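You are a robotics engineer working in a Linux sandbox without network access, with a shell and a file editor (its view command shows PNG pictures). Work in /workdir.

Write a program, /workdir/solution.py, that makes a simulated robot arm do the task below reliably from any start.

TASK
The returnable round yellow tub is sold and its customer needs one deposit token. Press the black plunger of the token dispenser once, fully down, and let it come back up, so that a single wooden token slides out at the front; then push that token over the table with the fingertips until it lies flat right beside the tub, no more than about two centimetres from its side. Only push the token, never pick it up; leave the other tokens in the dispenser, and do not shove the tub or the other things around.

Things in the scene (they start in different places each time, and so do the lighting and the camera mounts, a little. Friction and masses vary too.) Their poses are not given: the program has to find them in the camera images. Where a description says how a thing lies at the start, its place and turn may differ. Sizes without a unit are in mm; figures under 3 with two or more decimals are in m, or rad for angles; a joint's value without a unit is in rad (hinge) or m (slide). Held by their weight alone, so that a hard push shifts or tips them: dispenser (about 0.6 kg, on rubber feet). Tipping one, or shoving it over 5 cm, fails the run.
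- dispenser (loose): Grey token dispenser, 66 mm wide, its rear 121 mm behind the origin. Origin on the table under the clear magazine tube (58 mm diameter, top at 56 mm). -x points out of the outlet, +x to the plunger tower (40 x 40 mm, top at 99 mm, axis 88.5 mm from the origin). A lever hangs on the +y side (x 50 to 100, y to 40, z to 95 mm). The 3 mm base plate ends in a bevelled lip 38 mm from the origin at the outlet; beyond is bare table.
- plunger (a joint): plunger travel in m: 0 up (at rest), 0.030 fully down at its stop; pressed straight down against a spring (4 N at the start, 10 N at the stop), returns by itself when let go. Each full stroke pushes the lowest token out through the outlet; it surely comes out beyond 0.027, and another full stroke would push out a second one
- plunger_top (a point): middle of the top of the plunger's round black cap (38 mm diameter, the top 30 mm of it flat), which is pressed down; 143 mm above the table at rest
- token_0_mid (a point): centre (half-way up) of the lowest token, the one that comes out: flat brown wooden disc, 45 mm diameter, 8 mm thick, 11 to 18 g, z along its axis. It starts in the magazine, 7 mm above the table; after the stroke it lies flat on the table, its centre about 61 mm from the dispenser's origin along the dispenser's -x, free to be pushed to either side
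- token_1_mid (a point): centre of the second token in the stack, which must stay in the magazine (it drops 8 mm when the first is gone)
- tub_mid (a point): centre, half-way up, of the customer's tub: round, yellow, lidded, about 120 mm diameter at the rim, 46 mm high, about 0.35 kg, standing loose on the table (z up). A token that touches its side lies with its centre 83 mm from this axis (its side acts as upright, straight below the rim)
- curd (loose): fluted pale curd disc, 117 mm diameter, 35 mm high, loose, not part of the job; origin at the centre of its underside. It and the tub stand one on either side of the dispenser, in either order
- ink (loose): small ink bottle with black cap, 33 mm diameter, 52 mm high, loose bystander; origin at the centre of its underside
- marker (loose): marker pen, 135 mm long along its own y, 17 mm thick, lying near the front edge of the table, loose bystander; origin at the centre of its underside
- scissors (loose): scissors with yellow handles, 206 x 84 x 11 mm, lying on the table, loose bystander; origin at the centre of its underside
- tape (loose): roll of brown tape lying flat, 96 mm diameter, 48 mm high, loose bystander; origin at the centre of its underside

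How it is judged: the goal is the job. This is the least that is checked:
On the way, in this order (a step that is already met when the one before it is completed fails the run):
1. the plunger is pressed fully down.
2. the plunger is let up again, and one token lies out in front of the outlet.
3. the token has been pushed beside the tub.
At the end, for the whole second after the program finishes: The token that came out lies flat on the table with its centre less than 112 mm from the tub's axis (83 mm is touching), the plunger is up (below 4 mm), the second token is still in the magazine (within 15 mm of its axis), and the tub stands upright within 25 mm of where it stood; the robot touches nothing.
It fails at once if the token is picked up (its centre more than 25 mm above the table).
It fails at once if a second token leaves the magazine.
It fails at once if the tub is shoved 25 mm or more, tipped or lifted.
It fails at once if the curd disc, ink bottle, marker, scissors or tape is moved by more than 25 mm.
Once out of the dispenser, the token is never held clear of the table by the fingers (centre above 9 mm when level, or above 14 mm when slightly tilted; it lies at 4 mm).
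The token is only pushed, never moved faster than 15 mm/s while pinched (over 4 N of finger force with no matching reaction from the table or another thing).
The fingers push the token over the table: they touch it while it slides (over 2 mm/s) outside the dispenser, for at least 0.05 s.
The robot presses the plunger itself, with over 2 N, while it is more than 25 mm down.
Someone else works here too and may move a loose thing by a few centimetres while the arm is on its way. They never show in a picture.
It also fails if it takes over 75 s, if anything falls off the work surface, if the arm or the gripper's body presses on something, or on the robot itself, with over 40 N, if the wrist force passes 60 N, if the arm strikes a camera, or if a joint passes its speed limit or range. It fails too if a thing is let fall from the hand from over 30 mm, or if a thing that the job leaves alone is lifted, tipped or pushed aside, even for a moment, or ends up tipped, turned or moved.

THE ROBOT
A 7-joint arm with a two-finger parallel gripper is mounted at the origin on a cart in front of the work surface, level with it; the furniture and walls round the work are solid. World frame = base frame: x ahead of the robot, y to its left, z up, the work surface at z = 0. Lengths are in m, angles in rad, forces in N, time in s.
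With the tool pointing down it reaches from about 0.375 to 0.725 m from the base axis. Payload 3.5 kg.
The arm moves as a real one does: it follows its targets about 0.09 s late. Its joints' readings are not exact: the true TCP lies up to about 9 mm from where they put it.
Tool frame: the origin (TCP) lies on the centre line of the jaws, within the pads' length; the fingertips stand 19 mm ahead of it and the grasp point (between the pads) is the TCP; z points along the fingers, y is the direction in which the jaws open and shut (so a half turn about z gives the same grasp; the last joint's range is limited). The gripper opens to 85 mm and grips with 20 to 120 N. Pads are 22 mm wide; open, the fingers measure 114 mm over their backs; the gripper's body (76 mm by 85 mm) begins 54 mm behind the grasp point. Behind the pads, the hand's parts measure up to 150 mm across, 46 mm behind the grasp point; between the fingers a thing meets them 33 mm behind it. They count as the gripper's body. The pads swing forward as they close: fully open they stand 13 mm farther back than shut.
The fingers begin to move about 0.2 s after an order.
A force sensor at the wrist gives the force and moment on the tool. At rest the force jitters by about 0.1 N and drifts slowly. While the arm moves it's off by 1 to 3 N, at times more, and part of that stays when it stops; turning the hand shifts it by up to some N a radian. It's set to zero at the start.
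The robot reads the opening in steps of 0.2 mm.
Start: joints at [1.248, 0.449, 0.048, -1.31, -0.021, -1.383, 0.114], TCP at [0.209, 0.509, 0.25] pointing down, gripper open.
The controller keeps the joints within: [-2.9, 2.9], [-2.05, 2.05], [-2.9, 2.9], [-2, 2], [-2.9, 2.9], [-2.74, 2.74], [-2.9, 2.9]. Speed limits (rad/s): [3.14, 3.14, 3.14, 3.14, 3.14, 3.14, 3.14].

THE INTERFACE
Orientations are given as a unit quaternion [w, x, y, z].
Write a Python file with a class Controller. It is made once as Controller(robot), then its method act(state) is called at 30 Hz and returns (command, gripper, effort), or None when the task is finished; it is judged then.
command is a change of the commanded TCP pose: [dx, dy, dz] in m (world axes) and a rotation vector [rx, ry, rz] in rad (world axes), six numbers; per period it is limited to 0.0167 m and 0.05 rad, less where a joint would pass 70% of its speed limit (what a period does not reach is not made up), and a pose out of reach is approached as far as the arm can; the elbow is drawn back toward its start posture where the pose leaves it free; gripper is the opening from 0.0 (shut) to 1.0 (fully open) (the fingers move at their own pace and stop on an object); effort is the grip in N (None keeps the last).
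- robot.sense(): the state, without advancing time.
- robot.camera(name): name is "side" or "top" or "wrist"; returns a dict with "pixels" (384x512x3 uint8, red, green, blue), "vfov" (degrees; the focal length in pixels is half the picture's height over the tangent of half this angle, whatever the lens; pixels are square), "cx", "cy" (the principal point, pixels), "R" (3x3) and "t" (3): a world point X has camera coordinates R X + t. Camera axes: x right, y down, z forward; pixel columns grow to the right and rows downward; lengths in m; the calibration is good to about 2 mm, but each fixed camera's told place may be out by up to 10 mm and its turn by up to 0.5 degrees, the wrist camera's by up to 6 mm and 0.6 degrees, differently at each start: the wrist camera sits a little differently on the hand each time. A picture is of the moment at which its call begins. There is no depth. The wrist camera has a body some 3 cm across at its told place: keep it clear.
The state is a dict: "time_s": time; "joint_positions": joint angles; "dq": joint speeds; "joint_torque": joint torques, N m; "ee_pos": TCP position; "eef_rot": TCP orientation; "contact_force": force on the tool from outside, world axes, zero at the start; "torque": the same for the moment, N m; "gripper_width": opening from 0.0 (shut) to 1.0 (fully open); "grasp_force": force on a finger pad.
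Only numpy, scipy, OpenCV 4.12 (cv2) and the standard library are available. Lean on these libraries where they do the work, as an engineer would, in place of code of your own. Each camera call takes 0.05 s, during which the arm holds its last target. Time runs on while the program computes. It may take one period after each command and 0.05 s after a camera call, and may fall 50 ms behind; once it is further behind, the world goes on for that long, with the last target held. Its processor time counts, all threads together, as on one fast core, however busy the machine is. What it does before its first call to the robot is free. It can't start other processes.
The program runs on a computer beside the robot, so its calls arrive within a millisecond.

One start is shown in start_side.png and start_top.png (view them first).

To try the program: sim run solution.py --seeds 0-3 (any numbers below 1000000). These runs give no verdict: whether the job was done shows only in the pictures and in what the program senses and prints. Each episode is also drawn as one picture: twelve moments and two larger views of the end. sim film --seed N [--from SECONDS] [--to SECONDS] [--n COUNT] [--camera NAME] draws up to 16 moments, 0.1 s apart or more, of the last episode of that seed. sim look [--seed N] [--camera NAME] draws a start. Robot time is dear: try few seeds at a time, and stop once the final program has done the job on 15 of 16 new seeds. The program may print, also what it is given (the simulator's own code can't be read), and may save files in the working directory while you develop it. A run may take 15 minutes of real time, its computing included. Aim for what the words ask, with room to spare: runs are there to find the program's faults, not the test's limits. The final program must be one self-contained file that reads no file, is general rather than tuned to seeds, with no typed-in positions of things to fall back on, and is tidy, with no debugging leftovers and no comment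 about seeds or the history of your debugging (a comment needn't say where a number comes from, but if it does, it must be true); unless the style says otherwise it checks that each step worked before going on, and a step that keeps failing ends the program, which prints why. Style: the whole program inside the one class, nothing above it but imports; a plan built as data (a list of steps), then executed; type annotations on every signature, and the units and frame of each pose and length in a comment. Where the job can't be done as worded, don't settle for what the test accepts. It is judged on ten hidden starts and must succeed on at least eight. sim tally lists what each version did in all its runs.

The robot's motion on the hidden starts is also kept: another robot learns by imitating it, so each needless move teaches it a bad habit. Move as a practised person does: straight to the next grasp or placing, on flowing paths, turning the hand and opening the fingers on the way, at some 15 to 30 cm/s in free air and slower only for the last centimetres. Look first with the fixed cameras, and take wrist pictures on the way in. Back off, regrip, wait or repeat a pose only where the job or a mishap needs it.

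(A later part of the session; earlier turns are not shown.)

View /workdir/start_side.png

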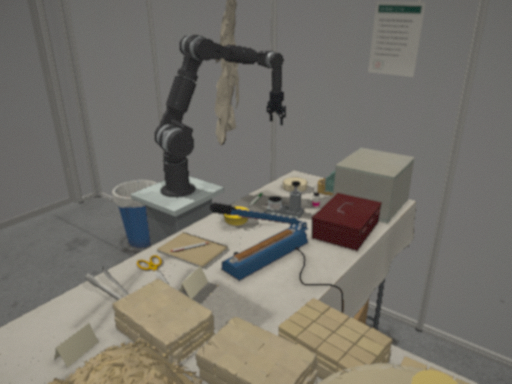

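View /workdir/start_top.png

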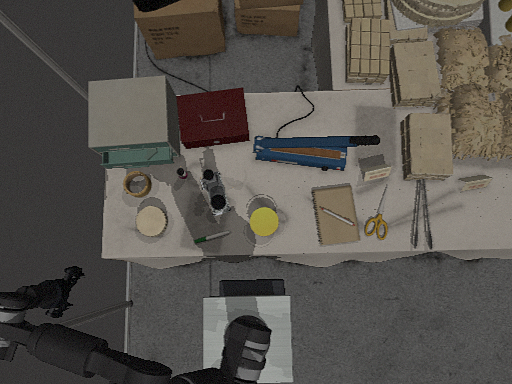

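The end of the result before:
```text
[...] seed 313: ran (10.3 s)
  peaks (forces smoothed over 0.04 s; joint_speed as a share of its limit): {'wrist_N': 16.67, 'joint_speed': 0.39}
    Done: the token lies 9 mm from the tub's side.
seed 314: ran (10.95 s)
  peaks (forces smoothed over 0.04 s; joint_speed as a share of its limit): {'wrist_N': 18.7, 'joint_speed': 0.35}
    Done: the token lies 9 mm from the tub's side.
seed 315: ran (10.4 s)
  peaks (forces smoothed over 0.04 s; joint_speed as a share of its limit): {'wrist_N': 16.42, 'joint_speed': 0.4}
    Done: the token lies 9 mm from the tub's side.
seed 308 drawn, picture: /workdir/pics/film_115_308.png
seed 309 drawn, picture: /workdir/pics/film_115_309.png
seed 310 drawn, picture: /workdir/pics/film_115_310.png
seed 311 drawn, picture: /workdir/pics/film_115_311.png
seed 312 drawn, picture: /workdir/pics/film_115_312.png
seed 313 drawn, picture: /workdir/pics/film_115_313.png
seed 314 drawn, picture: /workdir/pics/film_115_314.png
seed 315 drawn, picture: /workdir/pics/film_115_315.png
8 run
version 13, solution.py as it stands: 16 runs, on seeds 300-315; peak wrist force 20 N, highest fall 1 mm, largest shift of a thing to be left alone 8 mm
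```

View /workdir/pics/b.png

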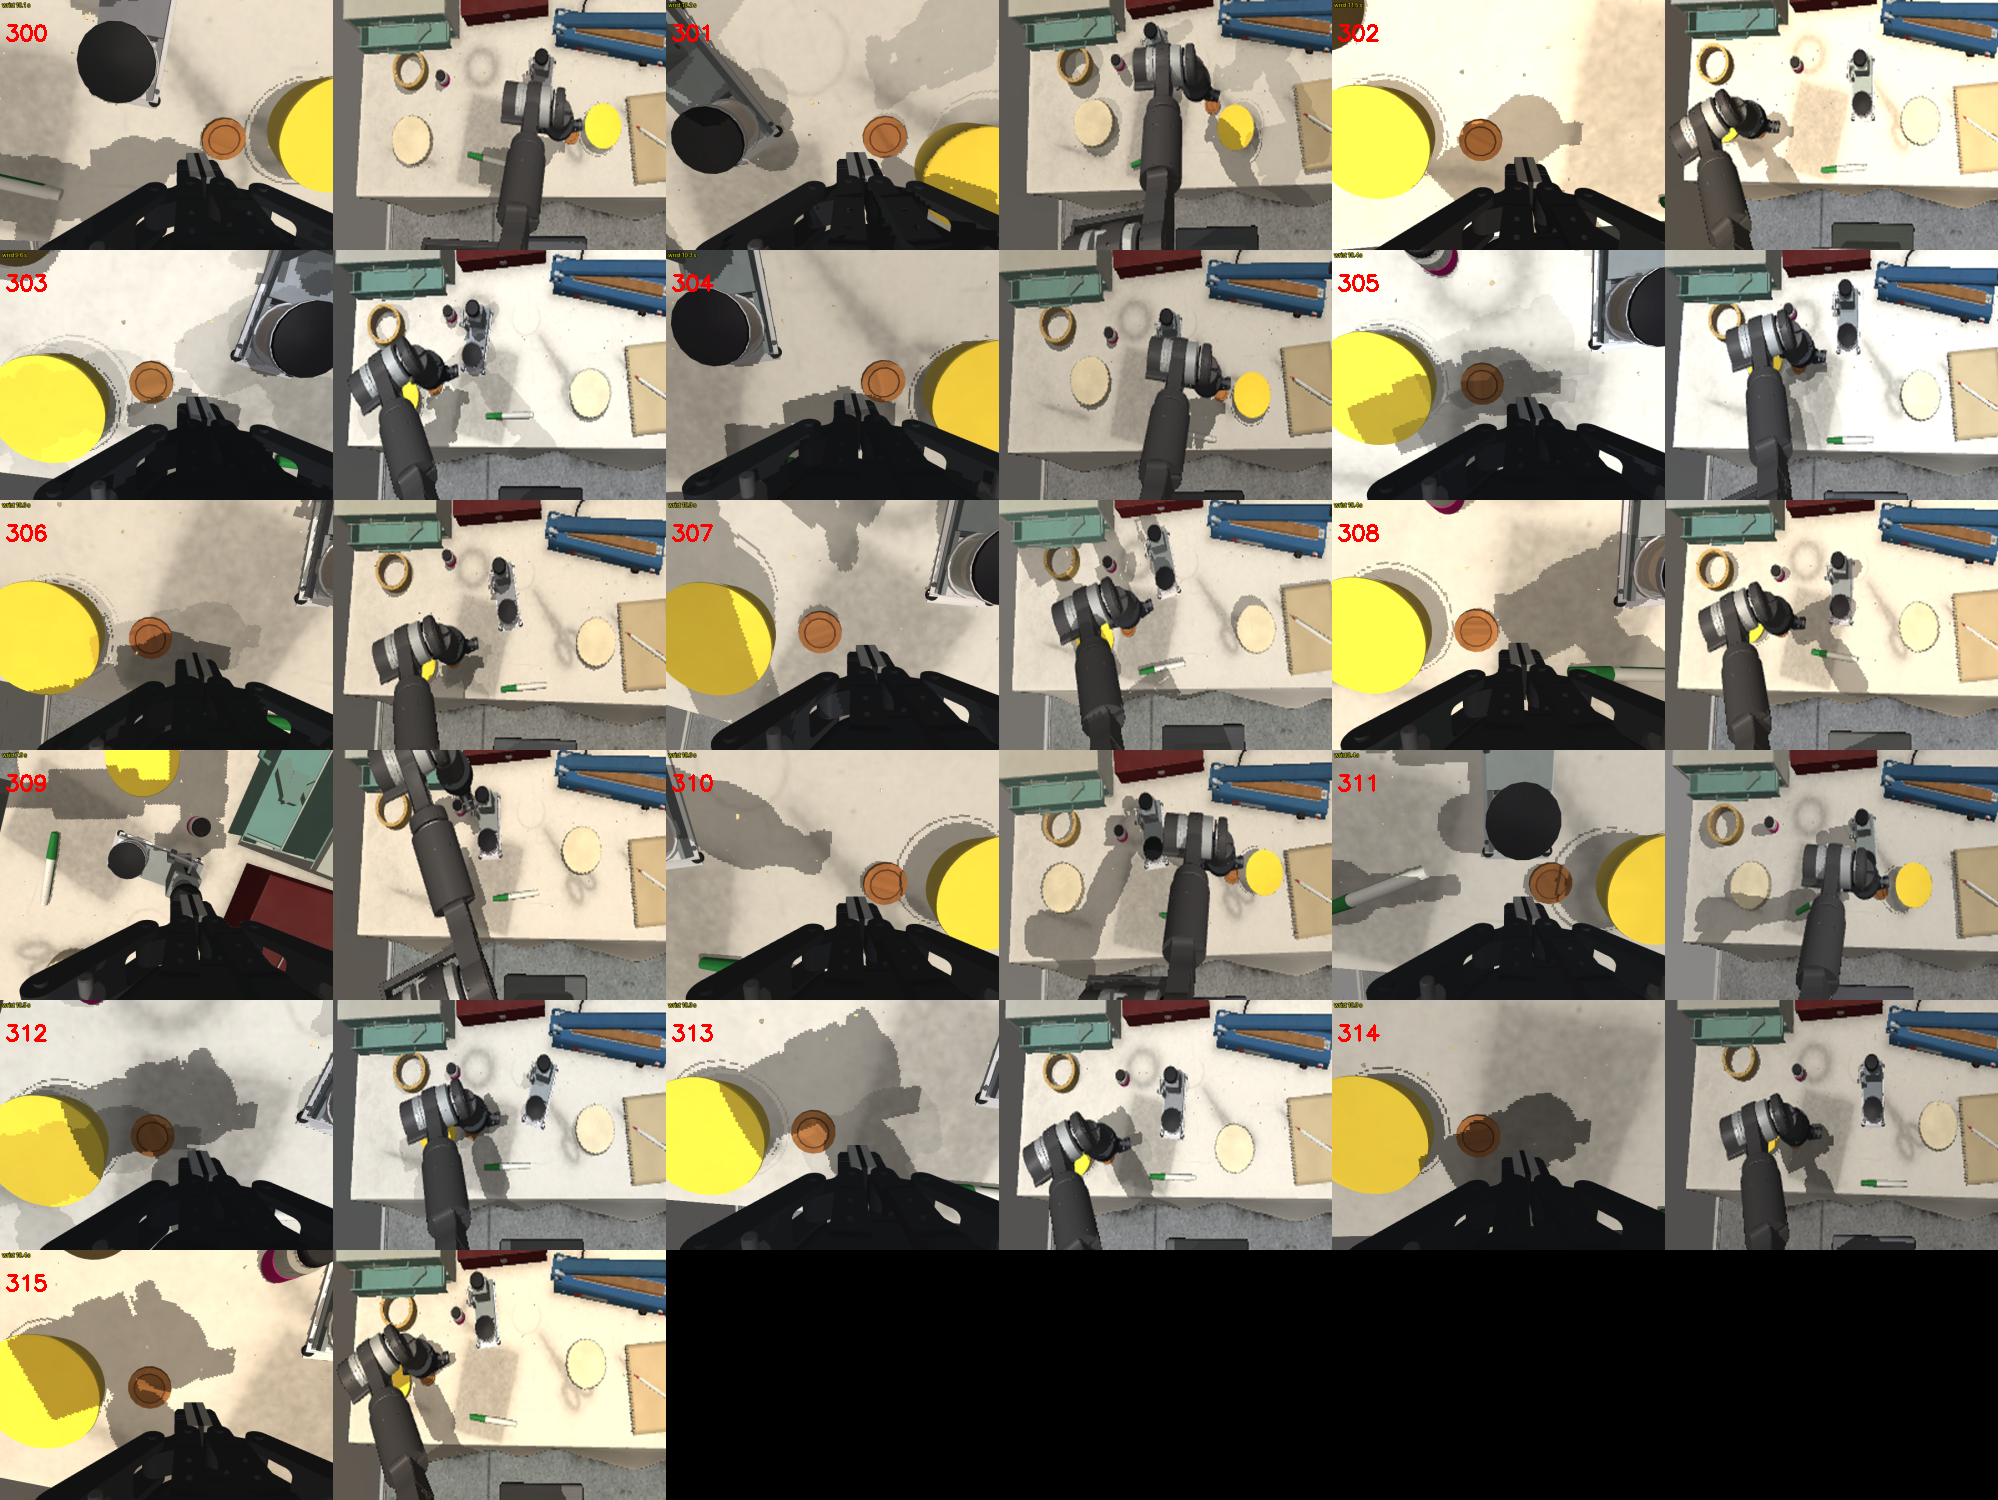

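```bash
cd /workdir && sim film --seed 309 --n 12 --camera top; sim tally | tail -25; cat solution.py
```

```text
picture: /workdir/pics/part_0_309.png
versions 1-1: 8 runs
version 2, probe.py: 47 runs, on seeds 0-15,100,200-229; peak wrist force 0 N, highest fall 0 mm, largest shift of a thing to be left alone 0 mm
version 3, exp.py: 3 runs, on seeds 4-6; peak wrist force 0 N, highest fall 0 mm, largest shift of a thing to be left alone 0 mm
version 4, exp.py: 3 runs, on seeds 3-5; peak wrist force 42 N, highest fall 1 mm, largest shift of a thing to be left alone 8 mm
version 5, dev.py: 3 runs, on seeds 3,6,14; peak wrist force 20 N, highest fall 1 mm, largest shift of a thing to be left alone 8 mm
version 6, dev.py: 4 runs, on seeds 11,13-15; peak wrist force 18 N, highest fall 1 mm, largest shift of a thing to be left alone 8 mm
version 7, dev.py: 8 runs, on seeds 20-27; peak wrist force 21 N, highest fall 1 mm, largest shift of a thing to be left alone 108 mm
version 8, dev.py: 4 runs, on seeds 6,11,13,20; peak wrist force 20 N, highest fall 1 mm, largest shift of a thing to be left alone 18 mm
version 9, dev.py: 2 runs, on seeds 3,20; peak wrist force 18 N, highest fall 1 mm, largest shift of a thing to be left alone 8 mm
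version 10, dev.py: 5 runs, on seeds 0-1,9,12,14; peak wrist force 18 N, highest fall 1 mm, largest shift of a thing to be left alone 8 mm
version 11, solution.py: 8 runs, on seeds 100-107; peak wrist force 23 N, highest fall 1 mm, largest shift of a thing to be left alone 8 mm
version 12, solution.py: 4 runs, on seeds 100,203,220,222; peak wrist force 19 N, highest fall 1 mm, largest shift of a thing to be left alone 8 mm
version 13, solution.py as it stands: 16 runs, on seeds 300-315; peak wrist force 20 N, highest fall 1 mm, largest shift of a thing to be left alone 8 mm
from operator import attrgetter
from typing import Any, Generator

import cv2
import numpy as np
from scipy.optimize import least_squares
from scipy.spatial.transform import Rotation


class Controller:
    """Presses one token out of the dispenser and pushes it beside the yellow tub.

    Lengths are in m, angles in rad, forces in N and times in s. Places are in the
    world (base) frame, as the arm's own readings give it, unless a comment names
    another frame. The tool always points down, with the fingers shut; its yaw is
    the bearing of its x axis, the side that carries the wrist camera.
    """

    Command = tuple[np.ndarray, float, float]
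    Picture = dict[str, Any]
    Action = Generator[Command, None, str | None]  # returns why it failed, or None

    PERIOD = 1 / 30  # s
    CAMERA_TIME = 0.05  # s for which a picture holds the arm's target
    LOOK_EVERY = 0.27  # s between wrist pictures
    STEP_TIME = 10.0  # s allowed for one try of a step

    # Hand: m, tool frame.
    TIP = 0.019  # fingertips ahead of the TCP
    PAD_BACK = 0.007  # back of a shut fingertip from the centre line
    FINGER_RADIUS = 0.013  # of the shut fingertips, seen from above
    SHOULDER = np.array([0.0078, 0.0003, 0.014])  # middle of the black ledge behind the pads
    SHOULDER_WIDTH = 0.028
    CAMERA_OUT = 0.068  # wrist camera along x

    # Dispenser: m, its own frame (origin under the magazine, -x out of the outlet).
    LID = (0.056, 0.028)  # height and radius of the magazine's black lid
    CAP = (0.141, 0.0185)  # height and radius of the outline of the plunger's cap
    CAP_X, CAP_TOP, STROKE = 0.0885, 0.143, 0.030
    OUTLET_X = -0.061  # where the token comes to lie
    BASE_MIDDLE, BASE_HALF = np.array([0.0415, 0.0]), np.array([0.0795, 0.038])  # with its feet
    BASE_CORNER = 0.005  # radius

    # Coloured round things: HSV range; heights and radii (m) of the colour's foot and top.
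    TOKEN = ((5, 105, 35), (17, 255, 255), (0.0, 0.008), (0.0225, 0.0225))
    TUB = ((18, 110, 45), (40, 255, 255), (0.005, 0.042), (0.047, 0.053))
    TOKEN_RADIUS, TUB_RADIUS, MARKER_RADIUS = 0.0225, 0.0605, 0.0085  # m, for contact
    MARKER_CAP, MARKER_BARREL = 0.041, 0.084  # m of its axis on either side of the cap's edge
    GOAL_GAP, MAX_GAP = 0.008, 0.018  # m from token to tub: aimed at, accepted
    LEAD = TOKEN_RADIUS + PAD_BACK  # m from the TCP to the centre of a pushed token
    DRAG = 0.0135  # m that the finger drags the token outward for each rad that it turns
    STAND_OFF = 0.007  # m left behind the token when the fingers come down
    SKIM = 0.0025  # m from the table to the fingertips while they push

    REACH = (0.375, 0.725)  # m from the base axis
    FREE_SPEED, PUSH_SPEED = 0.28, 0.13  # m/s
    PRESS_YAW = 1.1  # rad from the dispenser's x: the wrist camera then sees the outlet

    def __init__(self, robot: Any) -> None:
        self.robot = robot
        self.state = robot.sense()
        self.pos = np.array(self.state["ee_pos"])  # commanded TCP, m
        self.yaw = self._measured_yaw()  # commanded, rad
        self.velocity, self.yaw_rate = np.zeros(3), 0.0  # m/s, rad/s
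        self.held = 0.0  # s of motion owed after a picture
        self.looked_at = self.started_at = 0.0  # s

        self.brightest = 0  # each wrist pixel at its brightest: only the hand stays black
        self.wrist_shift = np.zeros(3)  # correction of the wrist camera, m, camera frame
        self.surveyed_lid = None  # where the top camera first saw the lid, m, xy
        self.top_shift = None  # from the top camera's places to the wrist camera's, m, xy
        self.table_z = 0.0  # height of the table by the arm's readings, m
        self.pressed = False  # whether the fingers have met the plunger
        self.contact_z = 0.0  # TCP height at which the fingers met the plunger, m

        self.lid = self.cap = self.tub = self.token = None  # centres, m, xy
        self.marker = None  # both ends of its axis, m, xy
        self.path = None  # places for the token to pass, one for each mm pushed, m, xy
        self.course = None  # heading of the push at each of them, rad
        self.hand_turn = 0.0  # tool yaw less the direction of the push, rad

        # A step that fails is followed by its "recover" action; the plan then goes on at "resume".
        self.plan = [
            {"name": "survey", "do": self._survey, "tries": 3, "recover": self._pause, "resume": "survey"},
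            {"name": "reach", "do": self._reach, "tries": 3, "recover": self._look_again, "resume": "reach"},
            {"name": "press", "do": self._press, "tries": 2, "recover": self._look_again, "resume": "reach"},
            {"name": "release", "do": self._release, "tries": 3, "recover": self._pause, "resume": "release"},
            {"name": "place", "do": self._place, "tries": 3, "recover": self._lift, "resume": "place"},
            {"name": "push", "do": self._push, "tries": 4, "recover": self._lift, "resume": "leave"},
            {"name": "leave", "do": self._leave, "tries": 4, "recover": None, "resume": "place"},
        ]
        self.commands = self._execute()

    def act(self, state: dict[str, Any]) -> Command | None:
        self.state = state
        return next(self.commands, None)

    def _execute(self) -> Generator[Command, None, None]:
        names = [step["name"] for step in self.plan]
        failures = dict.fromkeys(names, 0)
        index = 0
        while index < len(self.plan):
            step = self.plan[index]
            self.started_at = self.state["time_s"]
            fault = yield from step["do"]()
            if fault is None:
                index += 1
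                continue
            failures[step["name"]] += 1
            print(f"{step['name']} failed: {fault}")
            if step["recover"]:
                yield from step["recover"]()
            if failures[step["name"]] == step["tries"]:
                print(f"Stopped: {step['name']} failed {step['tries']} times, last because {fault}.")
                return
            index = names.index(step["resume"])
        print(f"Done: the token lies {1000 * self._gap(self.token):.0f} mm from the tub's side.")

    # ---------------------------------------------------------------- steps

    def _survey(self) -> Action:
        """Finds the dispenser, the tub and the marker from above."""
        picture = yield from self._move(np.zeros(3), 0.0, "top")
        self.lid = self.cap = np.array([np.mean(self.REACH), 0.0])  # search all round the middle of the reach
        if not self._see_dispenser(picture, 0.36, 0.002):
            return "the top camera shows no dispenser"
        self.surveyed_lid = self.lid
        self.tub = self._find_round(picture, self.TUB, self.lid, 0.55, 0.6)
        if self.tub is None:
            return "the top camera shows no tub"
        self._see_marker(picture)
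        return None

    def _reach(self) -> Action:
        """Swings in over the plunger, looking on the way, and ends heading down at it."""
        if self.token is not None:
            return None
        seen_at = -np.inf  # s, last sighting of the cap
        lid_seen = False
        waited = 0  # periods over the spot with no cap in sight
        while self._in_time() and waited < 12:
            distance = np.linalg.norm(self.cap - self.pos[:2])
            # The fingertips sink as they close in, but not near the cap until it has been seen.
            tip = self.CAP_TOP + np.interp(distance, [0.0, 0.03, 0.4], [0.005, 0.05, 0.09])
            if self.state["time_s"] - seen_at > 2 * self.LOOK_EVERY:
                tip = max(tip, self.CAP_TOP + 0.045)
                waited += distance < 0.004
            elif distance < 0.004 and self._tip_height() < self.CAP_TOP + 0.03 and self.top_shift is not None:
                return None
            camera = self._next_camera(lid_seen and self.top_shift is None) if distance < 0.25 else None
            yaw = self._bearing(self.cap - self.lid) + self.PRESS_YAW
            picture = yield from self._steer(self.cap, tip, yaw, camera)
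            if camera == "top":
                self._tie_cameras(picture)
            elif camera == "wrist" and distance < 0.13:
                if self._see_dispenser(picture, 0.09, 0.001):
                    lid_seen, seen_at = True, self.state["time_s"]
                elif self._see_lid(picture):
                    lid_seen = True
                if self.top_shift is not None:
                    self._see_marker(picture)
        return "the wrist camera shows no plunger under the fingers"

    def _press(self) -> Action:
        """Presses the plunger down to its stop, which also tells the true height of the hand."""
        if self.token is not None:  # a token is out already: another stroke would bring a second
            return None
        rest = self.state["contact_force"][2]  # N, the sensor's reading in free air
        contact_z = None  # TCP height at first touch, m
        while self._in_time():
            force, z = self.state["contact_force"][2] - rest, self.state["ee_pos"][2]
            if contact_z is None:
                if self.state["grasp_force"] > 0.8 or force > 6.0:
                    contact_z, self.pressed = z + 0.001, True
                elif self._tip_height() < self.CAP_TOP - 0.02:
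                    return "the fingers missed the plunger"
                else:
                    rest += 0.2 * force
            elif contact_z - z > self.STROKE - 0.003 and force > 14.0:
                self.contact_z = z + self.STROKE
                self.table_z = self.contact_z - self.TIP - self.CAP_TOP
                self._ease_off()
                return None
            elif force > 25.0:
                self._ease_off()
                return "the plunger stuck before the end of its stroke"
            elif contact_z - z > self.STROKE + 0.008:
                return "the fingers slipped off the plunger"
            left = self.STROKE if contact_z is None else self.pos[2] - (contact_z - self.STROKE)
            sink = np.clip(0.009 + 5.0 * left, 0.009, 0.06)
            yield from self._move(np.append(self._towards(self.cap - self.pos[:2], 0.03), -sink), 0.0)
        return "the plunger did not reach its stop"

    def _release(self) -> Action:
        """Lets the plunger up, and checks that it came back and that a token lies out."""
        followed = False
        while self.pos[2] < self.contact_z + 0.005:
            followed |= self.state["ee_pos"][2] > self.contact_z - 0.01 and self.state["grasp_force"] > 0.5
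            yield from self._move(np.array([0.0, 0.0, 0.11]), 0.0)
        picture = yield from self._move(0.9 * self.velocity, 0.0, "wrist")
        if not self._see_outlet(picture):
            return "no token lies in front of the outlet"
        along = self.cap - self.lid
        seen_up = self._see_dispenser(picture, 0.02, 0.001) and np.linalg.norm(self.cap - self.lid - along) < 0.008
        self._see_marker(picture)
        return None if followed or seen_up else "the plunger has not come back up"

    def _place(self) -> Action:
        """Brings the fingertips down behind the token, until they just touch the table."""
        way_free = self._plan_path(self.token)
        ceiling = self._tip_height()
        rest = self.state["contact_force"][2]
        tub_checked = False
        while self._in_time():
            if not way_free and self._tip_height() < 0.08:
                return "the marker bars the token's way"
            spot = self.token - (self.LEAD + self.STAND_OFF) * self._unit(self.course[0])
            yaw = self.course[0] + self.hand_turn
            miss = np.linalg.norm(spot - self.pos[:2]) + 0.04 * abs(self._wrap(yaw - self.yaw))
            force = self.state["contact_force"][2] - rest
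            rest += 0.2 * force
            if self._tip_height() < 0.06 and (self.state["grasp_force"] > 0.8 or force > 6.0):
                touched = self.state["ee_pos"][2] - self.TIP
                self._ease_off()
                if touched > self.table_z + 0.005:
                    return "the fingers came down on something"
                self.table_z = touched
                return None
            if self._tip_height() < -0.012:
                break
            # The hand keeps above the plunger, then the magazine, until it is over its spot.
            tip = min(ceiling, np.interp(miss, [0.003, 0.02, 0.05, 0.11], [-0.015, 0.06, 0.085, 0.155]))
            sink = max(0.017, self._braking_speed(self._tip_height() + 0.001))
            camera = self._next_camera(not tub_checked) if self._tip_height() > 0.02 else None
            tub_checked |= camera == "top"
            picture = yield from self._steer(spot, tip, yaw, camera, sink)
            if camera:
                self._see_tub(picture)
                if camera == "wrist":
                    self._follow_token(picture)
                self._see_marker(picture)
                way_free = self._plan_path(self.token)
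        return "the fingers did not reach the table"

    def _push(self) -> Action:
        """Pushes the token along its path, keeping it on the middle of the finger's back."""
        rest = np.array(self.state["contact_force"])
        slip = 0.0  # m by which the token lies left of the finger's middle
< truncated lines 263-486 >
...[0]
        share = np.clip(offset @ axis / (axis @ axis), 0.0, 1.0)[..., None]
        return np.linalg.norm(offset - share * axis, axis=-1) - self.MARKER_RADIUS

    # ---------------------------------------------------------------- cameras

    def _next_camera(self, top_wanted: bool) -> str | None:
        """The wrist camera at a steady beat; the top camera, if wanted, between two beats."""
        waited = self.state["time_s"] - self.looked_at + self.PERIOD
        if waited > self.LOOK_EVERY:
            return "wrist"
        return "top" if top_wanted and waited > self.LOOK_EVERY / 2 else None

    def _take_picture(self, camera: str) -> Picture:
        """A picture with its camera matrix "K", brightness "value", colours "hsv" and corrected pose."""
        picture = dict(self.robot.camera(camera), name=camera)
        focal = picture["pixels"].shape[0] / 2 / np.tan(np.radians(picture["vfov"]) / 2)
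        picture["K"] = np.array([[focal, 0, picture["cx"]], [0, focal, picture["cy"]], [0, 0, 1]])
        picture["value"] = np.maximum.reduce(cv2.split(picture["pixels"])).astype(np.float32)
        smooth = cv2.blur(picture["pixels"], (3, 3)) if camera == "wrist" else picture["pixels"]
        picture["hsv"] = cv2.cvtColor(smooth, cv2.COLOR_RGB2HSV)
        if camera == "wrist":
            self.looked_at = self.state["time_s"]
            if self.state["gripper_width"] < 0.01 and self.state["grasp_force"] < 0.5:
                self._see_fingers(picture)
            picture["t"] = picture["t"] + picture["R"][:, 2] * self.table_z + self.wrist_shift
        elif self.top_shift is not None:
            picture["t"] = picture["t"] - picture["R"][:, :2] @ self.top_shift
        return picture

    def _see_fingers(self, picture: Picture) -> None:
        """Corrects the wrist camera by how far the shut fingers appear from their told place."""
        self.brightest = np.maximum(self.brightest, picture["hsv"][..., 2])
        point = picture["R"] @ (self.state["ee_pos"] + self._tool_axes() @ self.SHOULDER) + picture["t"]
        scale = point[2] / picture["K"][0, 0]  # m a pixel at the fingers
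        told = (picture["K"] @ point)[:2] / point[2]
        corner = told.astype(int) - (52, 24)
        value = self.brightest[corner[1]:corner[1] + 56, corner[0]:corner[0] + 104]
        black = value < 0.7 * np.percentile(value[-8:], 25) + 0.3 * np.median(value[:8])
        first, last = black.argmax(axis=1), 103 - black[:, ::-1].argmax(axis=1)
        width = np.where(black.any(axis=1), last - first + 1, 0) * scale
        row = np.argmax(width > 0.75 * self.SHOULDER_WIDTH)
        if (2 < row < 48 and width[row - 3] < 0.6 * self.SHOULDER_WIDTH
                and np.abs(width[row + 3:row + 7] - self.SHOULDER_WIDTH).max() < 0.004):
            shift = (corner + ((first[row + 3] + last[row + 3]) / 2, row - 0.5) - told) * scale
            if np.linalg.norm(shift) < 0.01:
                self.wrist_shift = np.append(shift, 0.0)

    def _tie_cameras(self, picture: Picture) -> None:
        """Brings the top camera's places into line with the wrist camera's, by the lid that both saw."""
        lids, scores = self._dark_discs(picture, self.LID, self.lid, 0.035, 0.002)
        moved = scores[0] > 0.65 and np.linalg.norm(lids[0] - self.surveyed_lid) > 0.008
        self.top_shift = self.lid - (lids[0] if moved else self.surveyed_lid)
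        self.tub = self.tub + self.top_shift
        if self.marker is not None:
            self.marker = self.marker + self.top_shift

    def _see_lid(self, picture: Picture) -> bool:
        """Follows the dispenser by its lid alone, for when the fingers hide the cap."""
        lids, scores = self._dark_discs(picture, self.LID, self.lid, 0.06, 0.001)
        # The cap looks much like the lid, so a disc far from the lid's last place does not count.
        if scores[0] < 0.68 or np.linalg.norm(lids[0] - self.lid) > 0.06:
            return False
        self.lid, self.cap = lids[0], self.cap + lids[0] - self.lid
        return True

    def _see_dispenser(self, picture: Picture, reach: float, cell: float) -> bool:
        """Seeks the lid and the cap, a known distance apart, within reach (m) on a grid (cell, m)."""
        lids, lid_scores = self._dark_discs(picture, self.LID, self.lid, reach, cell)
        caps, cap_scores = self._dark_discs(picture, self.CAP, self.cap, reach, cell)
        along = caps - lids[:, None]
        stretched = np.linalg.norm(along, axis=2) - self.CAP_X
        turned = np.minimum(np.linalg.norm(along - (self.cap - self.lid), axis=2) / 0.015, 1.0)
        score = np.minimum.outer(lid_scores - 0.1, cap_scores) - (stretched / 0.012) ** 2 - 0.12 * turned ** 2
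        i, j = np.unravel_index(np.argmax(score), score.shape)
        if score[i, j] < 0.38:
            return False
        self.lid, self.cap = lids[i], caps[j]
        return True

    def _dark_discs(self, picture: Picture, disc: tuple[float, float], middle: np.ndarray,
                    reach: float, cell: float) -> tuple[np.ndarray, np.ndarray]:
        """Likely centres (m, xy) of a level dark disc (height, radius: m), by the share of rim seen."""
        darkness = -np.log(picture["value"] + 10)
        rim, span = int(disc[1] / cell) + 4, int(reach / cell)
        view = self._level_view(picture, darkness, disc[0], middle, rim + span, cell)
        slope = np.nan_to_num(np.dstack(np.gradient(cv2.GaussianBlur(view, (5, 5), 1.0))))
        slope /= np.hypot(np.hypot(slope[..., :1], slope[..., 1:]), 0.05)
        spokes = np.dstack(np.mgrid[-rim:rim + 1, -rim:rim + 1])
        radius = np.linalg.norm(spokes, axis=2, keepdims=True) + 1e-6
        ring = np.exp(-0.5 * (radius - disc[1] / cell) ** 2)
        template = (-spokes / radius * ring / ring.sum()).astype(np.float32)
        score = cv2.matchTemplate(slope, template, cv2.TM_CCORR)
        peaks = np.argwhere(score == cv2.dilate(score, np.ones((7, 7))))
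        peaks = peaks[np.argsort(-score[tuple(peaks.T)])[:30]]
        return middle + (peaks - span) * cell, score[tuple(peaks.T)]

    def _see_outlet(self, picture: Picture) -> bool:
        """Tells whether a token lies out in front of the outlet, and notes where."""
        outlet = self.lid + self.OUTLET_X * self._unit(self._bearing(self.cap - self.lid))
        self.token = self._find_round(picture, self.TOKEN, outlet, 0.09, 0.27)
        return self.token is not None

    def _see_token(self, picture: Picture) -> bool:
        token = self._find_round(picture, self.TOKEN, self.token, 0.07, 0.27)
        if token is not None:
            self.token = token
        return token is not None

    def _follow_token(self, picture: Picture) -> None:
        """Updates the token. A small change is the hand's own error, so its neighbours go with it."""
        before = self.token
        if self._see_token(picture) and np.linalg.norm(self.token - before) < 0.006:
            drift = self.token - before
            self.lid, self.cap = self.lid + drift, self.cap + drift
            if self.marker is not None:
                self.marker = self.marker + drift

    def _see_tub(self, picture: Picture) -> bool:
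        tub = self._find_round(picture, self.TUB, self.tub, 0.08, 0.45 if picture["name"] == "top" else 0.16)
        if tub is not None:
            self.tub = tub
        return tub is not None

    def _find_round(self, picture: Picture, thing: tuple, guess: np.ndarray,
                    reach: float, min_arc: float) -> np.ndarray | None:
        """Centre (m, xy) of a coloured round thing on the table within reach (m) of a guess (m, xy).

        Its outline is fitted to each blob of its colour; at least min_arc of a turn must match.
        """
        low, high = thing[:2]
        levels, radii = np.linspace(*thing[2], 5), np.linspace(*thing[3], 5)
        mask = cv2.morphologyEx(cv2.inRange(picture["hsv"], low, high), cv2.MORPH_OPEN, np.ones((3, 3)))
        # An edge next to something black (the hand, the lid) is not the thing's own.
        around = cv2.erode(np.maximum(picture["hsv"][..., 2], mask), np.ones((7, 7)))
        own_edge = around > 0.2 * np.percentile(picture["value"][::8, ::8], 90)
        own_edge[:2] = own_edge[-2:] = own_edge[:, :2] = own_edge[:, -2:] = False
        best, best_arc = None, min_arc
        for contour in cv2.findContours(mask, cv2.RETR_EXTERNAL, cv2.CHAIN_APPROX_NONE)[0]:
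            pixels = contour[:, 0]
            pixels = pixels[own_edge[pixels[:, 1], pixels[:, 0]]]
            if len(pixels) < 40:
                continue
            pixels = pixels[::1 + len(pixels) // 120]
            rays = np.array([self._on_level(picture, pixels, z) for z in levels])
            middle = rays[2].mean(axis=0)
            if (np.linalg.norm(middle - guess) > reach + radii[-1]
                    or not 0.7 < np.ptp(rays[2], axis=0).max() / radii[-1] < 3.0):
                continue
            pixel = np.linalg.norm(self._on_level(picture, pixels[:1] + (1, 0), levels[-1]) - rays[-1, 0])
            start = middle + self._limit(guess - middle, 0.9 * radii[-1])
            centre, arc = self._fit_outline(rays, radii - 0.5 * pixel, start, max(0.001, 0.7 * pixel))
            if arc > best_arc and np.linalg.norm(centre - guess) < reach:
                best, best_arc = centre, arc
        return best

    def _fit_outline(self, rays: np.ndarray, radii: np.ndarray, start: np.ndarray,
                     tolerance: float) -> tuple[np.ndarray, float]:
        """Centre (m, xy) of a stack of circles (radii, m) that the rays graze, and the share of a turn matched.

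        rays[level, ray] is where (m, xy) a ray crosses a circle's level; tolerance is in m.
        """
        def outside(fit: np.ndarray) -> np.ndarray:
            return (np.linalg.norm(rays - fit[:2], axis=2) - radii[:, None] - fit[2]).min(axis=0)

        def residuals(fit: np.ndarray, scale: float) -> np.ndarray:
            # Where something hides the thing, the blob's edge falls inside the true outline.
            error = outside(fit) / scale
            return np.append(np.where(error < 0.0, np.tanh(error), np.arcsinh(error)), 3.0 * fit[2] / scale)

        def solve(fit: np.ndarray, scale: float) -> Any:
            return least_squares(residuals, fit, args=(scale,), x_scale=0.005, ftol=1e-3, max_nfev=15)

        first = np.append(start, 0.0)  # centre and change of radius, m
        rough = solve(first, 4.0 * tolerance).x
        fit = min(solve(first, tolerance), solve(rough, tolerance), key=attrgetter("cost")).x
        error = outside(fit) / tolerance
        if np.mean(error > 3.0) > 0.1 or abs(fit[2]) > 0.003:
            return fit[:2], 0.0
        matched = self._bearing(rays[2, np.abs(error) < 1.3] - fit[:2])
        return fit[:2], np.count_nonzero(np.histogram(matched, 36, (-np.pi, np.pi))[0]) / 36

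    def _see_marker(self, picture: Picture) -> None:
        """Finds the marker by its green cap, and its bearing by the straight edges of its barrel."""
        green = cv2.inRange(picture["hsv"], (52, 90, 30), (75, 255, 255))
        black = 0.2 * np.percentile(picture["value"][::8, ::8], 90)
        for contour in cv2.findContours(green, cv2.RETR_EXTERNAL, cv2.CHAIN_APPROX_NONE)[0]:
            if len(contour) < 16:
                continue
            outline = self._on_level(picture, contour[:, 0], self.MARKER_RADIUS).astype(np.float32)
            middle, size, degrees = cv2.minAreaRect(outline)
            if not (0.03 < max(size) < 0.056 and 0.006 < min(size) < 0.022
                    and np.linalg.norm(middle - self.lid) < 0.35):
                continue
            moments = cv2.moments(1000 * outline)
            middle = np.array([moments["m10"], moments["m01"]]) / moments["m00"] / 1000
            axis = np.radians(degrees + 90 * (size[1] > size[0]))
            angles = axis + np.radians(np.append(np.arange(-12, 12, 0.5), np.arange(168, 192, 0.5)))
            if self.marker is not None:
                angles = angles[self._unit(angles) @ (self.marker[1] - self.marker[0]) > -0.03]
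            along = (max(size) / 2 + np.linspace(0.004, 0.084, 24))[:, None, None] * self._unit(angles)
            across = np.linspace(-0.012, 0.012, 25)[:, None, None, None] * self._unit(angles + np.pi / 2)
            points = (middle + along + across).reshape(25, -1, 2)
            rays = (points @ picture["R"][:, :2].T + picture["R"][:, 2] * self.MARKER_RADIUS
                    + picture["t"]) @ picture["K"].T
            pixels = (rays[..., :2] / rays[..., 2:]).astype(np.float32)
            grey = cv2.remap(picture["value"], pixels, None, cv2.INTER_LINEAR).reshape(25, 24, -1)
            shown = np.median(grey, axis=0) > black
            edges = np.clip(np.diff(np.log(grey + 10), axis=0), -0.15, 0.15) * shown
            sharpness = np.square(edges.mean(axis=1)).sum(axis=0)
            best = np.argmax(sharpness)
            needed = 0.02 if self.marker is None else 0.07  # a half-hidden barrel must not spoil a good fix
            if sharpness[best] > needed and shown[:, best].mean() > 0.75:
                ends = max(size) / 2 + np.array([[-self.MARKER_CAP], [self.MARKER_BARREL]])
                self.marker = middle + ends * self._unit(angles[best])

    @staticmethod
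    def _on_level(picture: Picture, pixels: np.ndarray, z: float) -> np.ndarray:
        """Where (m, xy) the pixels' rays cross the level z (m over the table)."""
        eye = -picture["R"].T @ picture["t"]
        rays = np.column_stack([pixels, np.ones(len(pixels))]) @ np.linalg.inv(picture["K"]).T @ picture["R"]
        return eye[:2] + rays[:, :2] * (z - eye[2]) / rays[:, 2:]

    @staticmethod
    def _level_view(picture: Picture, image: np.ndarray, z: float, middle: np.ndarray,
                    half: int, cell: float) -> np.ndarray:
        """The image on a square grid (rows x, columns y; cell in m) at level z (m); NaN where unseen."""
        axes = picture["R"]
        corner = axes @ np.append(middle - half * cell, z) + picture["t"]
        to_pixels = picture["K"] @ np.column_stack([axes[:, 1] * cell, axes[:, 0] * cell, corner])
        return cv2.warpPerspective(image, to_pixels, (2 * half + 1, 2 * half + 1),
                                   flags=cv2.INTER_LINEAR | cv2.WARP_INVERSE_MAP, borderValue=np.nan)

    # ---------------------------------------------------------------- geometry

    @staticmethod
    def _unit(angle: float | np.ndarray) -> np.ndarray:
        return np.stack([np.cos(angle), np.sin(angle)], axis=-1)

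    @staticmethod
    def _bearing(vector: np.ndarray) -> float | np.ndarray:
        return np.arctan2(vector[..., 1], vector[..., 0])

    @staticmethod
    def _wrap(angle: float | np.ndarray) -> float | np.ndarray:
        return (angle + np.pi) % (2 * np.pi) - np.pi

    @staticmethod
    def _limit(vector: np.ndarray, length: float) -> np.ndarray:
        return vector * min(1.0, length / (np.linalg.norm(vector) + 1e-12))
```

View /workdir/pics/part_0_309.png

```bash
cd /workdir && sed -n 258,490p solution.py; cp pics/part_0_309.png pics/top309.png; sim film --seed 309 --n 12 --from 1.2 --camera wrist
```

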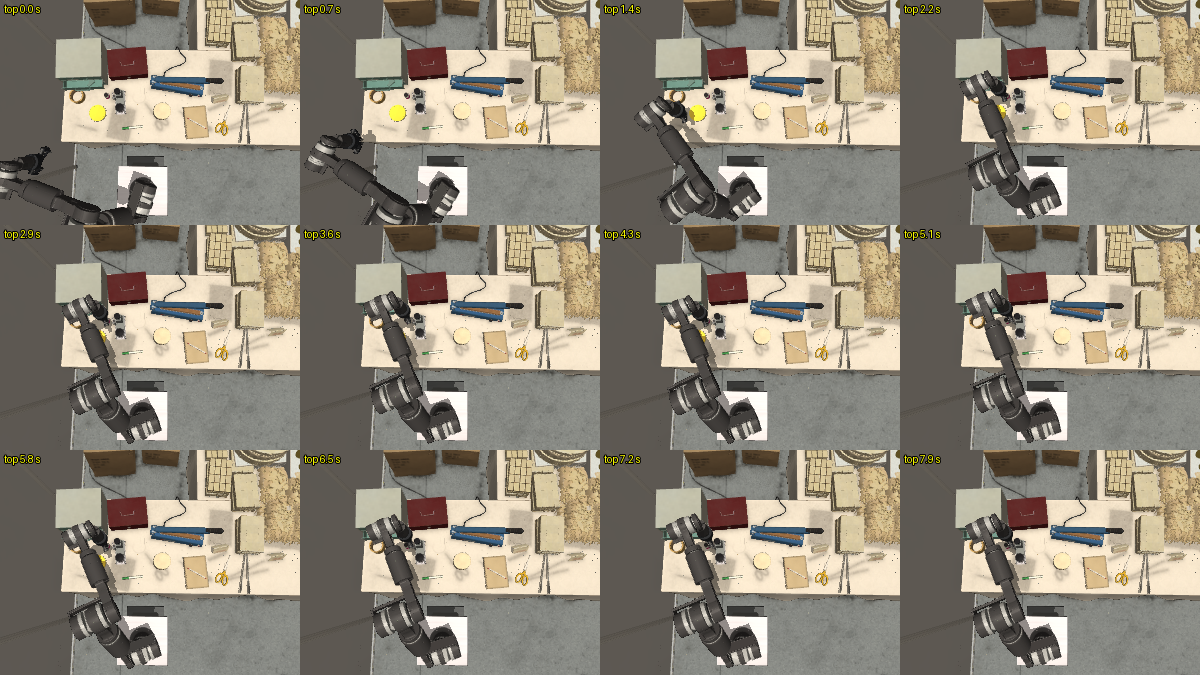

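```text
            force = self.state["contact_force"] - rest
            if np.linalg.norm(force[:2]) > 12.0:
                self.velocity *= -0.3  # recoil at once
                return "something blocks the way"
            near = np.argmin(np.linalg.norm(self.path - token, axis=1))
            if near + 10 >= len(self.path):
                return "the token passed the end of its path"
            if self.state["time_s"] - self.started_at < 0.4:  # still leaving the table
                rest[2] += force[2]
            elif force[2] > 4.0 and self.state["grasp_force"] > 0.8:  # scraping it
                self.table_z += 0.0003

            # Bend, rad/m: the path's own, and more to come back to its heading and its line.
            bend = (near > 0) * ((self.course[near + 6] - self.course[near]) / 0.006
                                 + 60.0 * np.sin(self.course[near] - heading)
                                 + 800.0 * (self.path[near] - token) @ left)
            run_up = 0.04 + 0.25 * (self.state["time_s"] - self.started_at)
            speed = min(self.PUSH_SPEED / np.hypot(1.0, bend / 7.0), run_up, self._braking_speed(to_go) + 0.008)
            # The finger slides sideways to centre the token, and swings round it as the hand turns.
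            slide = np.clip(3.0 * slip, -0.4 * speed, 0.4 * speed)
            slip -= 0.8 * slide * self.PERIOD
            planar = speed * ahead + (slide - (self.LEAD + self.DRAG) * self.yaw_rate) * left
            rise = 10.0 * (self.SKIM - self._tip_height())
            camera = self._next_camera(to_go < 0.09 and not tub_checked)
            picture = yield from self._move(np.append(planar, rise), bend * speed, camera)
            if camera:
                tub = self.tub
                tub_seen = self._see_tub(picture)
                tub_checked |= tub_seen or camera == "top"
                if np.linalg.norm(self.tub - tub) > 0.012:
                    self._plan_path(token, heading)
            if camera != "wrist":
                continue

            heading = self._measured_yaw() - self.hand_turn
            self.token = self.state["ee_pos"][:2] + self.LEAD * self._unit(heading)
            expected = self.token
            unseen = 0 if self._see_token(picture) else unseen + 1
            offset = self.token - expected
            slip = offset @ self._unit(heading + np.pi / 2)
            if unseen > 2 or abs(slip) > 0.015 or not -0.008 < offset @ self._unit(heading) < 0.025:
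                return "the token got away from the finger"
        return "the token did not get to the tub"

    def _leave(self) -> Action:
        """Takes the hand away and checks where the token lies."""
        fault = yield from self._lift()
        if fault is None and self._gap(self.token) > self.MAX_GAP:
            return f"the token lies {1000 * self._gap(self.token):.0f} mm from the tub"
        return fault

    def _lift(self) -> Action:
        """Draws the fingers back from the token and up, and looks at the token and the tub."""
        spot = self.pos[:2] - 0.008 * self._unit(self.yaw - self.hand_turn)
        while self._tip_height() < 0.068:
            yield from self._steer(spot, 0.075, self.yaw)
        picture = yield from self._steer(spot, 0.075, self.yaw, "wrist")
        self._see_tub(picture)
        return None if self._see_token(picture) else "the token is out of sight"

    def _look_again(self) -> Action:
        """Rises and draws aside, so that the fingers hide nothing, and searches a wider area."""
        while self._tip_height() < self.CAP_TOP + 0.03:
            yield from self._steer(self.pos[:2], self.CAP_TOP + 0.09, self.yaw)
        spot = self.pos[:2] - 0.04 * self._unit(self.yaw)
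        while np.linalg.norm(spot - self.pos[:2]) > 0.004:
            yield from self._steer(spot, self.CAP_TOP + 0.09, self.yaw)
        picture = yield from self._steer(spot, self.CAP_TOP + 0.09, self.yaw, "wrist")
        self._see_dispenser(picture, 0.14, 0.0015)
        if self.pressed:
            self._see_outlet(picture)
        return None

    def _pause(self) -> Action:
        """Holds still for a moment before another look."""
        for _ in range(8):
            yield from self._move(np.zeros(3), 0.0)
        return None

    # ---------------------------------------------------------------- motion

    def _move(self, velocity: np.ndarray, yaw_rate: float,
              camera: str | None = None) -> Generator[Command, None, Picture | None]:
        """Moves for one period toward a velocity (m/s, rad/s), then takes a picture if asked.

        The time for which a picture holds the arm is made up half before and half after it.
        """
        hold = self.CAMERA_TIME / 2 if camera else 0.0
        dt = self.PERIOD + self.held + hold
        self.held = hold
        self.velocity += self._limit(velocity - self.velocity, 1.0 * dt)
        self.yaw_rate += np.clip(yaw_rate - self.yaw_rate, -5.0 * dt, 5.0 * dt)
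        step = self._limit(self.velocity * dt, 0.0165)
        turn = np.clip(self.yaw_rate * dt, -0.049, 0.049)
        self.pos = self.pos + step
        self.yaw += turn
        yield np.append(step, [0.0, 0.0, turn]), 0.0, 40.0
        return self._take_picture(camera) if camera else None

    def _steer(self, spot: np.ndarray, tip: float, yaw: float, camera: str | None = None,
               sink: float = FREE_SPEED) -> Generator[Command, None, Picture | None]:
        """One period toward a spot (m, xy), a fingertip height over the table (m) and a yaw (rad)."""
        rise = self._towards(np.array([tip - self._tip_height()]), 0.2)[0]
        velocity = np.append(self._towards(spot - self.pos[:2], self.FREE_SPEED), max(rise, -sink))
        yaw_rate = np.clip(6.0 * self._wrap(yaw - self.yaw), -1.3, 1.3)
        return (yield from self._move(self._limit(velocity, self.FREE_SPEED), yaw_rate, camera))

    def _ease_off(self) -> None:
        """Turns back at once from a hard contact below the fingers."""
        self.velocity = np.array([0.0, 0.0, 0.04])

    def _towards(self, offset: np.ndarray, top_speed: float) -> np.ndarray:
        """Velocity (m/s) that closes an offset (m) and comes smoothly to rest."""
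        distance = np.linalg.norm(offset) + 1e-9
        return offset / distance * min(top_speed, self._braking_speed(distance))

    @staticmethod
    def _braking_speed(distance: float) -> float:
        """Speed (m/s) from which a soft stop takes the given distance (m)."""
        return np.sqrt(1.1 * max(distance, 0.0) + 0.08 ** 2) - 0.08

    def _tip_height(self) -> float:
        """Commanded height of the fingertips over the table, m."""
        return self.pos[2] - self.TIP - self.table_z

    def _tool_axes(self) -> np.ndarray:
        return Rotation.from_quat(np.roll(self.state["eef_rot"], -1)).as_matrix()

    def _measured_yaw(self) -> float:
        return self._bearing(self._tool_axes()[:2, 0])

    def _in_time(self) -> bool:
        return self.state["time_s"] - self.started_at < self.STEP_TIME

    # ---------------------------------------------------------------- the token's path

    def _gap(self, token: np.ndarray) -> float | np.ndarray:
        """Room (m) between the tub's side and a token centred at the given place (m, xy)."""
        return np.linalg.norm(token - self.tub, axis=-1) - self.TUB_RADIUS - self.TOKEN_RADIUS

    def _plan_path(self, start: np.ndarray, heading: float | None = None) -> bool:
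        """Finds a short, smooth, clear way for the token from a start (m, xy) to the tub's side.

        A push under way passes its heading (rad), which is kept. Tells whether the way is free.
        """
        direct = self._bearing(self.tub - start)
        if heading is None:
            self.hand_turn = -np.copysign(np.pi / 2, np.sin(direct - self._bearing(self.cap - self.lid)))
        share = np.linspace(0.0, 1.0, 21) ** 1.4

        def faults(ways: np.ndarray) -> np.ndarray:
            # A way is the push's heading (rad) at each share of its length, then that length (m).
            course, length = ways[:, :-1], np.maximum(ways[:, -1:], 0.001)
            token = self._trace(start, course, length * share)
            finger = token - (self.LEAD + self.STAND_OFF * (share == 0))[:, None] * self._unit(course)
            camera = finger + self.CAMERA_OUT * self._unit(course + self.hand_turn)
            base_room = self._from_base(token) - self.TOKEN_RADIUS
            marker_room = self._from_marker(token) - self.TOKEN_RADIUS
            weight = np.sqrt(length * np.gradient(share) / 0.01 + 2.0 * (share == 0))
            lacks = [  # room that is lacking, each over the lack that can be borne
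                (np.minimum(0.008, base_room[:, :1] + 0.08 * length * share) - base_room) / 0.0025,
                (np.minimum(0.0, base_room[:, :1]) - base_room) / 0.001,
                (0.014 - marker_room) / 0.004,
                (0.005 - marker_room) / 0.001,
                (0.007 + self.FINGER_RADIUS - self._from_base(finger)) / 0.002,
                (0.008 + self.FINGER_RADIUS - self._from_marker(finger)) / 0.002,
                (0.04 + self.TUB_RADIUS - np.linalg.norm(finger - self.tub, axis=2)) / 0.004,
                (0.055 - np.linalg.norm(camera - self.cap, axis=2)) / 0.004,
                (self.REACH[0] + 0.005 - np.linalg.norm(finger, axis=2)) / 0.003,
            ]
            to_tub = self.tub - token[:, -1:]
            return np.hstack([
                (self._gap(token[:, -1:]) - self.GOAL_GAP) / 0.001,
                2.8 * self._wrap(course[:, -1:] - self._bearing(to_tub)),
                np.diff(course, axis=1) / np.sqrt(length * np.diff(share)),
                np.sqrt(50.0 * length),
                0.0 * length if heading is None else 50.0 * self._wrap(course[:, :1] - heading),
                *(weight * np.maximum(lack, 0.0) for lack in lacks)])

        def fault(way: np.ndarray) -> np.ndarray:
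            return faults(way[None])[0]

        def slopes(way: np.ndarray) -> np.ndarray:
            nudged = faults(way + 1e-5 * np.eye(len(way) + 1, len(way)))
            return (nudged[:-1] - nudged[-1]).T / 1e-5

        bows = [np.append(direct + bow * (1 - 2 * share), max(self._gap(start), 0.01)) for bow in (0.5, -0.5)]
        fits = [least_squares(fault, bow, slopes, method="lm", ftol=1e-3, max_nfev=15) for bow in bows]
        way = min(fits, key=attrgetter("cost")).x
        # The way runs on straight for 25 mm past its goal, in case the tub is farther than thought.
        pushed = np.arange(0.0, max(way[-1], 0.0) + 0.025, 0.001)
        self.course = np.interp(pushed, way[-1] * share, way[:-1])
        self.path = self._trace(start, self.course, pushed)
        return self._from_marker(self.path[:-25]).min(initial=1.0) > self.TOKEN_RADIUS - 0.008

    def _trace(self, start: np.ndarray, course: np.ndarray, pushed: np.ndarray) -> np.ndarray:
        """Places (m, xy) of a token pushed from a start (m, xy) at headings (rad) for distances (m)."""
        mean = (course[..., 1:] + course[..., :-1]) / 2
        strides = (np.diff(pushed)[..., None] * self._unit(mean)
                   - self.DRAG * np.diff(course)[..., None] * self._unit(mean + np.pi / 2))
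        return start + np.insert(strides, 0, 0.0, axis=-2).cumsum(axis=-2)

    def _from_base(self, points: np.ndarray) -> np.ndarray:
        """Distance (m) of points (m, xy) from the dispenser's base; negative inside it."""
        yaw = self._bearing(self.cap - self.lid)
        local = (points - self.lid) @ self._unit(np.array([yaw, yaw + np.pi / 2])).T
        beyond = np.abs(local - self.BASE_MIDDLE) - self.BASE_HALF + self.BASE_CORNER
        inside = np.minimum(beyond.max(axis=-1), 0.0)
        return np.linalg.norm(np.maximum(beyond, 0.0), axis=-1) + inside - self.BASE_CORNER

    def _from_marker(self, points: np.ndarray) -> np.ndarray:
        """Distance (m) of points (m, xy) from the marker; large if none was seen."""
        if self.marker is None:
            return np.ones(points.shape[:-1])
        axis, offset = self.marker[1] - self.marker[0], points - self.marker[0]
        share = np.clip(offset @ axis / (axis @ axis), 0.0, 1.0)[..., None]
        return np.linalg.norm(offset - share * axis, axis=-1) - self.MARKER_RADIUS

    # ---------------------------------------------------------------- cameras

    def _next_camera(self, top_wanted: bool) -> str | None:
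        """The wrist camera at a steady beat; the top camera, if wanted, between two beats."""
        waited = self.state["time_s"] - self.looked_at + self.PERIOD
        if waited > self.LOOK_EVERY:
            return "wrist"
        return "top" if top_wanted and waited > self.LOOK_EVERY / 2 else None

    def _take_picture(self, camera: str) -> Picture:
        """A picture with its camera matrix "K", brightness "value", colours "hsv" and corrected pose."""
        picture = dict(self.robot.camera(camera), name=camera)
        focal = picture["pixels"].shape[0] / 2 / np.tan(np.radians(picture["vfov"]) / 2)
        picture["K"] = np.array([[focal, 0, picture["cx"]], [0, focal, picture["cy"]], [0, 0, 1]])
        picture["value"] = np.maximum.reduce(cv2.split(picture["pixels"])).astype(np.float32)
picture: /workdir/pics/part_1_309.png
```

View /workdir/pics/part_1_309.png

```bash
cd /workdir && cat probe.py surv.py; ls d | head -80
```

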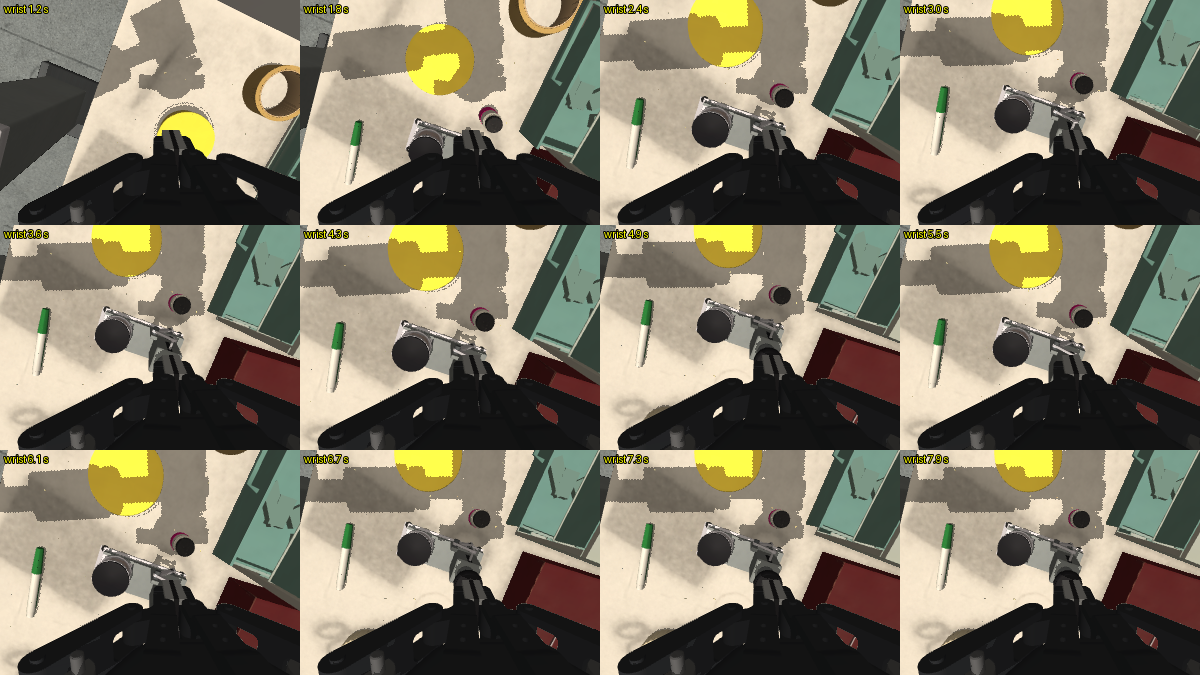

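```text
import numpy as np, cv2, pickle
class Controller:
    def __init__(s, robot):
        s.r=robot
    def act(s, st):
        d={c:s.r.camera(c) for c in ('top','side','wrist')}
        d['st']=st
        n='%06d'%(abs(d['top']['t'][1])*1e6)
        print(n)
        pickle.dump(d,open(f'd/p{n}.pkl','wb'))
        return None
from off import *
s=open('solution.py').read().replace("        if score[i, j] <","        self.dbg=(score,lids,caps,lid_scores,cap_scores,i,j)\n        if score[i, j] <"); ns={}; exec(s,ns); ims=[]
for k,d in load().items():
    r=Rb(); r.st=d['st']; r.c=d['top']; C=ns['Controller'](r); t=time.process_time(); f=run(C._survey()); t=time.process_time()-t; sc,l,c,ls,cs,i,j=C.dbg
    o=sc[np.linalg.norm(l-l[i],axis=1)>0.02].max(); line='%d best %.2f lid %.2f cap %.2f len %.1f other %.2f t %.3f'%(k,sc[i,j],ls[i],cs[j],1000*np.linalg.norm(l[i]-c[j]),o,t)
    im=ortho(d['top'],0.03,0.3,0.7,-0.25,0.5,0.002)[:200,:375].copy(); px=lambda p:(int((0.5-p[1])*500),int((0.7-p[0])*500))
    if not f:
        C.token=C.lid-.061*C._unit(C._bearing(C.cap-C.lid)); ok=C._plan_path(C.token); P=C.path[:-25]; F=P-C.LEAD*C._unit(C.course[:-25]); F[0]-=.007*C._unit(C.course[0])
        line+=' %s mk %.1f fmk %.1f base %.1f fbase %.1f turn %.0f len %d rmin %.3f'%(ok,1000*C._from_marker(P).min()-22.5,1000*C._from_marker(F).min()-13,1000*C._from_base(P).min()-22.5,1000*C._from_base(F).min()-13,np.degrees(abs(np.diff(C.course)).sum()),len(P),np.linalg.norm(F,axis=1).min())
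        for p in P[::20]: cv2.circle(im,px(p),11,(0,100,255))
        cv2.circle(im,px(F[0]),7,(255,0,255))
        if C.marker is not None: cv2.line(im,px(C.marker[0]),px(C.marker[1]),(0,0,255))
    print(line,f or ''); cv2.putText(im,str(k),(3,15),0,.5,(0,0,255))
    if k>=100: ims.append(im)
ims+=[ims[0]*0]*4
cv2.imwrite('pics/b.png',np.vstack([np.hstack(ims[i:i+5]) for i in range(0,35,5)]))
cv2.imwrite('pics/c.png',ortho(load()[100]['top'],0.1,0.3,0.75,-0.2,0.4,0.0006))
e497933.pkl
e507441.pkl
e518529.pkl
last.txt
map.txt
old
p480234.pkl
p481523.pkl
p486281.pkl
p488109.pkl
p490550.pkl
p491414.pkl
p492255.pkl
p493798.pkl
p493921.pkl
p494809.pkl
p494936.pkl
p495838.pkl
p496380.pkl
p496471.pkl
p497933.pkl
p498914.pkl
p501027.pkl
p501839.pkl
p503412.pkl
p503843.pkl
p504021.pkl
p505353.pkl
p506047.pkl
p507245.pkl
p507441.pkl
p508469.pkl
p508910.pkl
p509323.pkl
p511131.pkl
p511339.pkl
p511422.pkl
p511707.pkl
p511788.pkl
p512279.pkl
p513187.pkl
p514158.pkl
p515590.pkl
p515762.pkl
p516309.pkl
p517012.pkl
p517993.pkl
p518185.pkl
p518400.pkl
p518529.pkl
p523860.pkl
p524759.pkl
p528653.pkl
r480234.pkl
r483790.pkl
r486286.pkl
r491414.pkl
r494899.pkl
r495484.pkl
r496380.pkl
r497933.pkl
r498780.pkl
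r501188.pkl
r504021.pkl
r511339.pkl
r511788.pkl
r518185.pkl
r518400.pkl
r519362.pkl
r529854.pkl
```

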